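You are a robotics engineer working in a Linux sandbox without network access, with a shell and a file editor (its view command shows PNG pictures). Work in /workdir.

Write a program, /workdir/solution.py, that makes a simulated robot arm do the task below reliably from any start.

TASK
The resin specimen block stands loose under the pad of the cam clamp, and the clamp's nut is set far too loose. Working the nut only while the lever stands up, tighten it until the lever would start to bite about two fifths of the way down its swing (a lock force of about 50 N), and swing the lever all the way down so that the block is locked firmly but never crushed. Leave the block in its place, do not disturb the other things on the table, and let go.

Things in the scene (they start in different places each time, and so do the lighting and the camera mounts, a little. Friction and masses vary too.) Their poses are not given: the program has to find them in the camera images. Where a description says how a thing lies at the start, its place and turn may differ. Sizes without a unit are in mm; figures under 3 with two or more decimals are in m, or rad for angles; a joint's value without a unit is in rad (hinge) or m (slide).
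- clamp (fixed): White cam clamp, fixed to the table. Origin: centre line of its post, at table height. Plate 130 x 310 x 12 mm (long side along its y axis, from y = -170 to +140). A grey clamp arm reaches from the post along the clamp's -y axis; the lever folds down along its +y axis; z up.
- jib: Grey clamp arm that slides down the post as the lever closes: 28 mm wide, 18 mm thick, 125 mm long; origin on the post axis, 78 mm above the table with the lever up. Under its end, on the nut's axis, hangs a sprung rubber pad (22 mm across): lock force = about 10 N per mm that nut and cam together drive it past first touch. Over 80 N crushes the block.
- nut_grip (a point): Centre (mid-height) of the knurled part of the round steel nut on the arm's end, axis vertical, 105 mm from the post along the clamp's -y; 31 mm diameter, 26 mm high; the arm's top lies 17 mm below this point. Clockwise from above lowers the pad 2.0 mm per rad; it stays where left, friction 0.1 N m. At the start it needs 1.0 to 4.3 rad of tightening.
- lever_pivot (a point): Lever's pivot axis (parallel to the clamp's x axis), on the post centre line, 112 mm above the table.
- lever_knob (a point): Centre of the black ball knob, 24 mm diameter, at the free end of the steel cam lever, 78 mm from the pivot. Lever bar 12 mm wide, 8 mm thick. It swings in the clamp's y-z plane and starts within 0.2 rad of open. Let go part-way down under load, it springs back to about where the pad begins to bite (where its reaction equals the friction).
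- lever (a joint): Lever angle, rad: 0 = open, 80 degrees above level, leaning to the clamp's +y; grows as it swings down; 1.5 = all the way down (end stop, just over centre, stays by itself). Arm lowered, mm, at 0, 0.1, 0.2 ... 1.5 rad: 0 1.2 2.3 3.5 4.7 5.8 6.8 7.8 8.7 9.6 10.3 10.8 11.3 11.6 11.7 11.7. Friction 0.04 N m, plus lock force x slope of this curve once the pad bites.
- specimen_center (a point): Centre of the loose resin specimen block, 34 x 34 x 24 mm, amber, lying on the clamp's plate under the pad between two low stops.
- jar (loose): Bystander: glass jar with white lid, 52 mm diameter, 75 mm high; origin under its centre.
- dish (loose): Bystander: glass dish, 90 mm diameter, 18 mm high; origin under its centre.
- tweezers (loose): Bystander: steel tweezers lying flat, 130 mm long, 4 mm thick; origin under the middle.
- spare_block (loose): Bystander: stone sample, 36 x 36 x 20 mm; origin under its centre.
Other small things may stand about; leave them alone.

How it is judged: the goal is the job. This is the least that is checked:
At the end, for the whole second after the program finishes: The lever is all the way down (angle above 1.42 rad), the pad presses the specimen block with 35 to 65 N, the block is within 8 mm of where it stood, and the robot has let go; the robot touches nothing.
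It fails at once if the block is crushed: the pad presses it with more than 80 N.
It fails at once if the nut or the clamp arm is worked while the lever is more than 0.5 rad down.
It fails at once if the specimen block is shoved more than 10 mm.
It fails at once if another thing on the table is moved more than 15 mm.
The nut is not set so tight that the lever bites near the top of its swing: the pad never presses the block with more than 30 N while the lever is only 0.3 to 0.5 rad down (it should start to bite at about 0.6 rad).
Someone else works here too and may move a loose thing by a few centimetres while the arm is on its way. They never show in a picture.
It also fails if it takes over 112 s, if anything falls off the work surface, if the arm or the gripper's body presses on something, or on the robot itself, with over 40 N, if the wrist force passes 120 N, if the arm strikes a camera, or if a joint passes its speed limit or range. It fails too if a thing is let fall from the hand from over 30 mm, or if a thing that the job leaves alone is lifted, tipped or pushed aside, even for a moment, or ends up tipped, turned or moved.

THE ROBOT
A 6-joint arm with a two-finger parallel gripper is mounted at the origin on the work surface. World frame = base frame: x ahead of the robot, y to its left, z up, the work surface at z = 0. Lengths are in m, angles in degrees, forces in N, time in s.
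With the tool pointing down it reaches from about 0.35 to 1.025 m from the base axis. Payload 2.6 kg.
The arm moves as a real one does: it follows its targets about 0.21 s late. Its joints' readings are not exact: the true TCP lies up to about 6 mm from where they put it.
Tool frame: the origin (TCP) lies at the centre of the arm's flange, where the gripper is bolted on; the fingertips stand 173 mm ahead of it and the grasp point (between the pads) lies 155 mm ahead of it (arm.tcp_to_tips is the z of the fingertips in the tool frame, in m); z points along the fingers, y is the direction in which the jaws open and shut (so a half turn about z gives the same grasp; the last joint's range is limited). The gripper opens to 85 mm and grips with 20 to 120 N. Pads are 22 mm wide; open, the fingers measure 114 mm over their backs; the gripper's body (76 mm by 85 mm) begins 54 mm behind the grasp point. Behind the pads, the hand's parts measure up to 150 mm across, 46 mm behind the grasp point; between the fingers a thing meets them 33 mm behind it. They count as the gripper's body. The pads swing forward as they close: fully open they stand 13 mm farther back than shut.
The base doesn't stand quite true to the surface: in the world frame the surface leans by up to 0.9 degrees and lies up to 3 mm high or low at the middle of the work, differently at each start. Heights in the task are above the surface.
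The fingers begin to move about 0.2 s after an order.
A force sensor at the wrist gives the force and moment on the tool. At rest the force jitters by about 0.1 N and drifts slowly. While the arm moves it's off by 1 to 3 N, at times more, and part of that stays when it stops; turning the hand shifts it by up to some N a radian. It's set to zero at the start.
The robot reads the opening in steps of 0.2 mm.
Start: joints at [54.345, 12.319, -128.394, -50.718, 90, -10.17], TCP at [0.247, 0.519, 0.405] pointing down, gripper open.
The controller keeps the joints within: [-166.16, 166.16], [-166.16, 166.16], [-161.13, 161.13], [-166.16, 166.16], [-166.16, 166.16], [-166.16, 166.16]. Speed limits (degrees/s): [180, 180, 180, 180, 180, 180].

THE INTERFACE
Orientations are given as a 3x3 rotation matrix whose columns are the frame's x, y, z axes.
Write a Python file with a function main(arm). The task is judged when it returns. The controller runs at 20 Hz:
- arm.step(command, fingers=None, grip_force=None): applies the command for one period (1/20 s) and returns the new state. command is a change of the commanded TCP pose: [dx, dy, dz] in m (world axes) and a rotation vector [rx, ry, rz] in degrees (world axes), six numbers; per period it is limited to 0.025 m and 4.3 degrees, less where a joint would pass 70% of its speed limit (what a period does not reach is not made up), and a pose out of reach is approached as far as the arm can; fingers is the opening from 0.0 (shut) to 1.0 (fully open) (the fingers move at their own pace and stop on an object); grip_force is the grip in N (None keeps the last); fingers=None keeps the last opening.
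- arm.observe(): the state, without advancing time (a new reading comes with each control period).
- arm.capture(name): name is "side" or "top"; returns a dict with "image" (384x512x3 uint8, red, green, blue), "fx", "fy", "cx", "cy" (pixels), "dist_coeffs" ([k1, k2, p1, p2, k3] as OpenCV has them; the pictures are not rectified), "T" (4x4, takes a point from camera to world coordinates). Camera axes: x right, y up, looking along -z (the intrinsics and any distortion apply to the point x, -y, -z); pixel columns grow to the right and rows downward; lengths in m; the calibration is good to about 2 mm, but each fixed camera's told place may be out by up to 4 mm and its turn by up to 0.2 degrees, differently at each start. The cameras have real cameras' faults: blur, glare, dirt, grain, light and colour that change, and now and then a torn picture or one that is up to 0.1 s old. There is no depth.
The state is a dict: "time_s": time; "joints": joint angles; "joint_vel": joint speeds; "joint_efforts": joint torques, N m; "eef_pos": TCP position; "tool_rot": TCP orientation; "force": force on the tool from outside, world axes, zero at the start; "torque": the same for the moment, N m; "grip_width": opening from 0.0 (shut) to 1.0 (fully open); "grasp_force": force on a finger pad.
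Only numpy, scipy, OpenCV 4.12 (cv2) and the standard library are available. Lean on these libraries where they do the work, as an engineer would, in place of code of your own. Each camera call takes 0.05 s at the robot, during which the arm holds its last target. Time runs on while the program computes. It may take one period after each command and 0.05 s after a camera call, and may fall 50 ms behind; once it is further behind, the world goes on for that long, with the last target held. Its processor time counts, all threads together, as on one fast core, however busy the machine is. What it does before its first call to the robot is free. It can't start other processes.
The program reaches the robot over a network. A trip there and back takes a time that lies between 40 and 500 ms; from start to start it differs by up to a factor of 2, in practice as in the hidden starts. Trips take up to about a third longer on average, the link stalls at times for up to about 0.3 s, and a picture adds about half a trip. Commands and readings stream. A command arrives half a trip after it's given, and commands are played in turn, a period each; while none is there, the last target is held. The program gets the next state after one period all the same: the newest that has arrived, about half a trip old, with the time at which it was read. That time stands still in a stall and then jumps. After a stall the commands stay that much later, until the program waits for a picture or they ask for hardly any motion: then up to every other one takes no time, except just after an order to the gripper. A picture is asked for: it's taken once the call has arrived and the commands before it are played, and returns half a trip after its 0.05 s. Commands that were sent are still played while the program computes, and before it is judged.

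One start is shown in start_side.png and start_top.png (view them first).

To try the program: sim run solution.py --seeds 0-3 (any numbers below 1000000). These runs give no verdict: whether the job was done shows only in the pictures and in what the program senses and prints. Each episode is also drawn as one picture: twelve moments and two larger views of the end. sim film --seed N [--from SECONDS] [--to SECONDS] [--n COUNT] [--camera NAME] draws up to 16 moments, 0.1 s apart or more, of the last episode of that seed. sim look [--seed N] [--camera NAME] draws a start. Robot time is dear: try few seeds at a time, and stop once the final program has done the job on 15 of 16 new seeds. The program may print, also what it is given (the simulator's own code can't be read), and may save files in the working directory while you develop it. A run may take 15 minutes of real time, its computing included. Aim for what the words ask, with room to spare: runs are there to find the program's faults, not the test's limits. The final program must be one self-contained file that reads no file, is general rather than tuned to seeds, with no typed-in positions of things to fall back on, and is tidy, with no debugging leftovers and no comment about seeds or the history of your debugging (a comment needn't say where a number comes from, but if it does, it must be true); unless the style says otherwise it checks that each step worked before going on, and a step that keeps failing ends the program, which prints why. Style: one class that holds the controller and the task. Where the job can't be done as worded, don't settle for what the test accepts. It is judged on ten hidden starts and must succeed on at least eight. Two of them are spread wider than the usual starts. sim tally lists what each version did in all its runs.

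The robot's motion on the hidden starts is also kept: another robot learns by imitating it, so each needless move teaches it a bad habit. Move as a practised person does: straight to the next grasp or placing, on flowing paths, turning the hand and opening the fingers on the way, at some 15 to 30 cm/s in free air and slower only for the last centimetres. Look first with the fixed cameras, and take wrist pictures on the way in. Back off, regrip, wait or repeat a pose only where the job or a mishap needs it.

View /workdir/start_side.png

View /workdir/start_top.png

```bash
cd /workdir; ls -la; sim --help; sim run --help; sim look --help; sim film --help; nproc; python3 -c "import cv2,scipy,numpy;print(cv2.__version__,scipy.__version__,numpy.__version__)"
```

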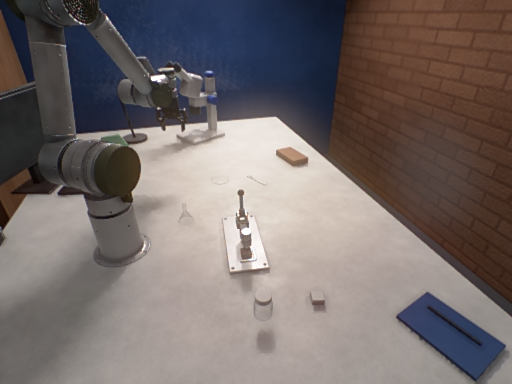

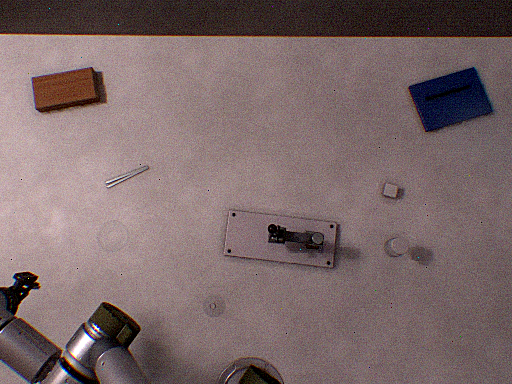

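```text
total 644
drwxr-xr-x  3 agent agent   4096 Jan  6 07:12 .
drwxr-xr-x 23 root  root    4096 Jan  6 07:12 ..
drwxr-xr-x  2 agent agent   4096 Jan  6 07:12 pics
-rw-r--r--  1 agent agent 211187 Jan  1  1970 start_side.png
-rw-r--r--  1 agent agent 430940 Jan  1  1970 start_top.png
usage: sim [-h] {run,look,film,tally} ...

positional arguments:
  {run,look,film,tally}

options:
  -h, --help            show this help message and exit
usage: sim run [-h] [--seeds SEEDS] [--film] program

positional arguments:
  program

options:
  -h, --help     show this help message and exit
  --seeds SEEDS
  --film
usage: sim look [-h] [--seed SEED] [--camera CAMERA]

options:
  -h, --help       show this help message and exit
  --seed SEED
  --camera CAMERA
usage: sim film [-h] [--seed SEED] [--from START] [--to STOP] [--n N]
                [--camera CAMERA]

options:
  -h, --help       show this help message and exit
  --seed SEED
  --from START
  --to STOP
  --n N
  --camera CAMERA
4
4.12.0 1.16.1 2.3.5
```

```bash
cd /workdir; for s in 0 1 2 3 4 5; do sim look --seed $s; done; ls pics; sim tally
```

```text
picture: /workdir/pics/look_1.png
picture: /workdir/pics/look_2.png
picture: /workdir/pics/look_3.png
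picture: /workdir/pics/look_4.png
picture: /workdir/pics/look_5.png
picture: /workdir/pics/look_6.png
look_1.png
look_2.png
look_3.png
look_4.png
look_5.png
look_6.png
no runs yet
```

```bash
cd /workdir; python3 -c "
import cv2,numpy as np
ims=[cv2.imread(f'pics/look_{i}.png') for i in range(1,7)]
print([i.shape for i in ims])
cv2.imwrite('m.png',np.vstack([np.hstack(ims[i:i+2]) for i in (0,2,4)]))"
```

View /workdir/m.png

```text
[(384, 512, 3), (384, 512, 3), (384, 512, 3), (384, 512, 3), (384, 512, 3), (384, 512, 3)]
```

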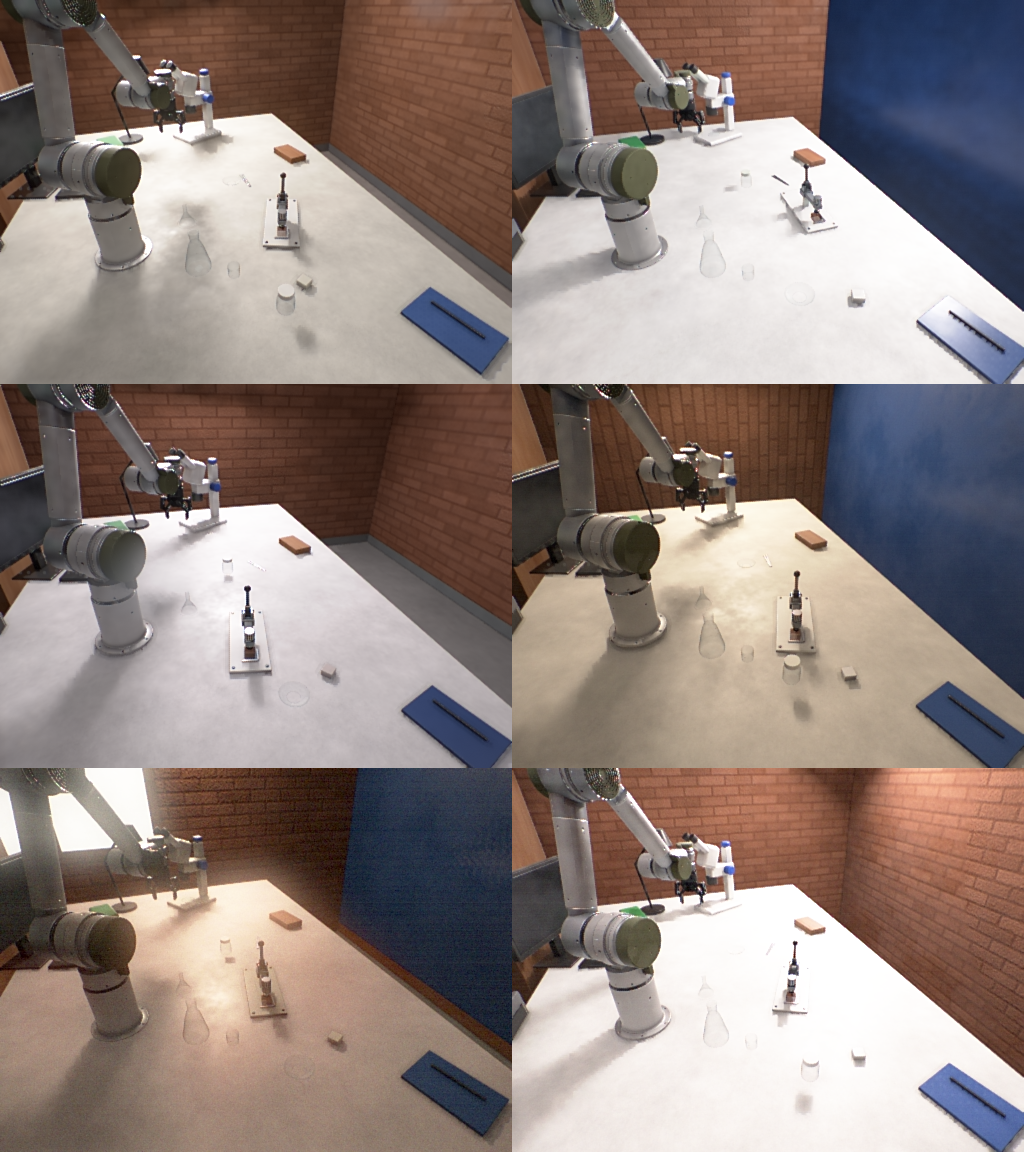

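```bash
cd /workdir; rm pics/*; for s in 0 1 2 3 4 5 6 7 8 9 10 11; do sim look --seed $s --camera top; done; python3 -c "
import cv2,numpy as np,glob,os
fs=sorted(glob.glob('pics/look*'),key=os.path.getmtime)
ims=[cv2.imread(f) for f in fs]
cv2.imwrite('m.png',np.vstack([np.hstack(ims[i:i+3]) for i in (0,3,6,9)]))"
```

View /workdir/m.png

```text
picture: /workdir/pics/look_7.png
picture: /workdir/pics/look_8.png
picture: /workdir/pics/look_9.png
picture: /workdir/pics/look_10.png
picture: /workdir/pics/look_11.png
picture: /workdir/pics/look_12.png
picture: /workdir/pics/look_13.png
picture: /workdir/pics/look_14.png
picture: /workdir/pics/look_15.png
picture: /workdir/pics/look_16.png
picture: /workdir/pics/look_17.png
picture: /workdir/pics/look_18.png
```

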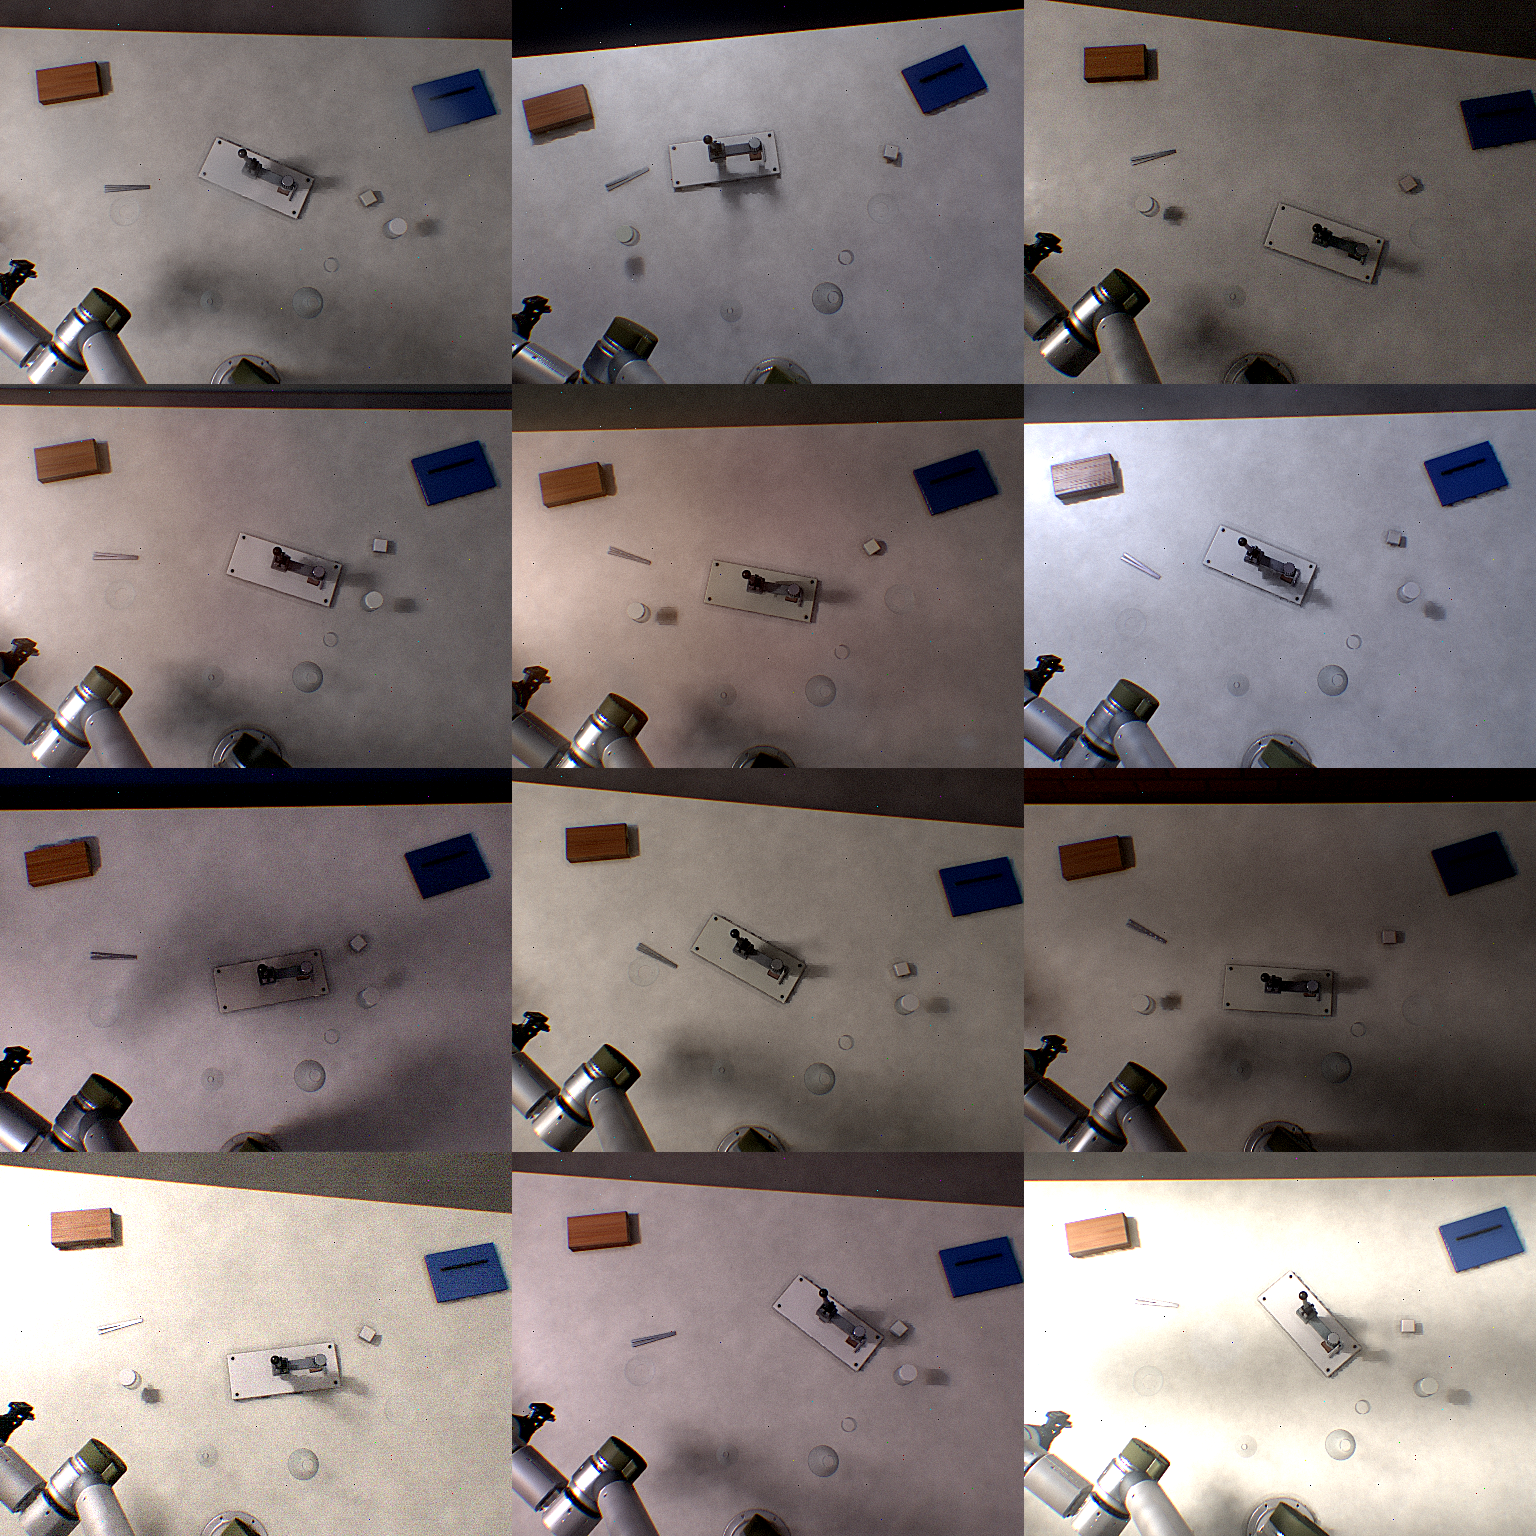

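```bash
cd /workdir; mkdir -p dev data; cat > dev/cap.py <<'E'
import pickle,time,numpy as np,os
def main(arm):
    s=arm.observe()
    d={'top':[],'side':[],'s':[]}
    for i in range(2):
        d['top'].append(arm.capture('top')); print('t',arm.observe()['time_s'])
    d['side'].append(arm.capture('side'))
    for i in range(6): d['s'].append(arm.step([0]*6))
    print([round(x['time_s'],3) for x in d['s']])
    pickle.dump(d,open('/workdir/data/cap_%d.pkl'%time.time_ns(),'wb'))
    print(np.round(d['top'][0]['T'][:3,3],3),np.round(d['side'][0]['T'][:3,3],3))
E
sim run dev/cap.py --seeds 0-11; ls data pics
```

```text
seed 0: ran (2.41 s)
  peaks (forces smoothed over 0.04 s; joint_speed as a share of its limit): {'wrist_N': 1.19, 'joint_speed': 0.0}
  printed:
    t 0.1833
    t 0.425
    [0.725, 0.775, 0.825, 0.875, 0.925, 0.983]
    [ 0.235 -0.008  1.37 ] [ 0.198 -0.943  0.726]
seed 1: ran (2.61 s)
  peaks (forces smoothed over 0.04 s; joint_speed as a share of its limit): {'wrist_N': 0.06, 'joint_speed': 0.0}
  printed:
    t 0.225
    t 0.525
    [0.883, 0.933, 0.983, 1.033, 1.083, 1.133]
    [0.253 0.024 1.354] [ 0.223 -0.939  0.731]
seed 2: ran (2.66 s)
  peaks (forces smoothed over 0.04 s; joint_speed as a share of its limit): {'wrist_N': 1.18, 'joint_speed': 0.01}
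  printed:
    t 0.2167
    t 0.55
    [0.917, 0.967, 1.025, 1.067, 1.117, 1.167]
    [ 0.229 -0.019  1.349] [ 0.196 -0.937  0.724]
seed 3: ran (2.74 s)
  peaks (forces smoothed over 0.04 s; joint_speed as a share of its limit): {'wrist_N': 1.19, 'joint_speed': 0.01}
  printed:
    t 0.25
    t 0.5917
    [0.983, 1.033, 1.083, 1.133, 1.183, 1.242]
    [ 0.241 -0.014  1.377] [ 0.204 -0.932  0.713]
seed 4: ran (2.76 s)
  peaks (forces smoothed over 0.04 s; joint_speed as a share of its limit): {'wrist_N': 1.19, 'joint_speed': 0.0}
  printed:
    t 0.25
    t 0.5917
    [1.0, 1.058, 1.1, 1.142, 1.208, 1.25]
    [ 0.265 -0.002  1.381] [ 0.197 -0.925  0.733]
seed 5: ran (2.76 s)
  peaks (forces smoothed over 0.04 s; joint_speed as a share of its limit): {'wrist_N': 1.16, 'joint_speed': 0.01}
  printed:
    t 0.2417
    t 0.5833
    [1.0, 1.058, 1.1, 1.15, 1.2, 1.25]
    [ 0.24  -0.015  1.382] [ 0.205 -0.949  0.731]
seed 6: ran (2.34 s)
  peaks (forces smoothed over 0.04 s; joint_speed as a share of its limit): {'wrist_N': 0.07, 'joint_speed': 0.0}
  printed:
    t 0.1667
    t 0.3917
    [0.667, 0.717, 0.767, 0.817, 0.867, 0.917]
    [0.247 0.004 1.353] [ 0.207 -0.917  0.72 ]
seed 7: ran (2.66 s)
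  peaks (forces smoothed over 0.04 s; joint_speed as a share of its limit): {'wrist_N': 0.41, 'joint_speed': 0.0}
  printed:
    t 0.2333
    t 0.55
    [0.925, 0.967, 1.025, 1.067, 1.108, 1.167]
    [ 0.212 -0.013  1.358] [ 0.185 -0.953  0.712]
seed 8: ran (2.44 s)
  peaks (forces smoothed over 0.04 s; joint_speed as a share of its limit): {'wrist_N': 0.4, 'joint_speed': 0.0}
  printed:
    t 0.1917
    t 0.45
    [0.75, 0.8, 0.85, 0.9, 0.95, 1.0]
    [0.243 0.02  1.385] [ 0.227 -0.917  0.727]
seed 9: ran (2.88 s)
  peaks (forces smoothed over 0.04 s; joint_speed as a share of its limit): {'wrist_N': 0.06, 'joint_speed': 0.0}
  printed:
    t 0.2583
    t 0.6333
    [1.1, 1.15, 1.208, 1.25, 1.3, 1.35]
    [0.263 0.004 1.369] [ 0.197 -0.913  0.738]
seed 10: ran (2.53 s)
  peaks (forces smoothed over 0.04 s; joint_speed as a share of its limit): {'wrist_N': 0.06, 'joint_speed': 0.0}
  printed:
    t 0.2
    t 0.4667
    [0.8, 0.85, 0.892, 0.908, 0.908, 0.908]
    [ 0.246 -0.011  1.376] [ 0.216 -0.92   0.722]
seed 11: ran (2.78 s)
  peaks (forces smoothed over 0.04 s; joint_speed as a share of its limit): {'wrist_N': 0.05, 'joint_speed': 0.0}
  printed:
    t 0.2583
    t 0.6167
    [1.025, 1.075, 1.125, 1.167, 1.225, 1.275]
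    [0.24  0.011 1.38 ] [ 0.209 -0.947  0.734]
seed 0 drawn, picture: /workdir/pics/film_12_0.png
seed 1 drawn, picture: /workdir/pics/film_12_1.png
seed 2 drawn, picture: /workdir/pics/film_12_2.png
seed 3 drawn, picture: /workdir/pics/film_12_3.png
seed 4 drawn, picture: /workdir/pics/film_12_4.png
seed 5 drawn, picture: /workdir/pics/film_12_5.png
seed 6 drawn, picture: /workdir/pics/film_12_6.png
seed 7 drawn, picture: /workdir/pics/film_12_7.png
seed 8 drawn, picture: /workdir/pics/film_12_8.png
seed 9 drawn, picture: /workdir/pics/film_12_9.png
seed 10 drawn, picture: /workdir/pics/film_12_10.png
seed 11 drawn, picture: /workdir/pics/film_12_11.png
12 run
data:
cap_1799219693237732155.pkl
cap_1799219693345822943.pkl
cap_1799219693481114750.pkl
cap_1799219693499771733.pkl
cap_1799219697414718853.pkl
cap_1799219697679520462.pkl
cap_1799219697792717563.pkl
cap_1799219697919465144.pkl
cap_1799219701333642186.pkl
cap_1799219701983020381.pkl
cap_1799219702098975273.pkl
cap_1799219702347967732.pkl

pics:
film_12_0.png
film_12_1.png
film_12_10.png
film_12_11.png
film_12_2.png
film_12_3.png
film_12_4.png
film_12_5.png
film_12_6.png
film_12_7.png
film_12_8.png
film_12_9.png
look_10.png
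look_11.png
look_12.png
look_13.png
look_14.png
look_15.png
look_16.png
look_17.png
look_18.png
look_7.png
look_8.png
look_9.png
```

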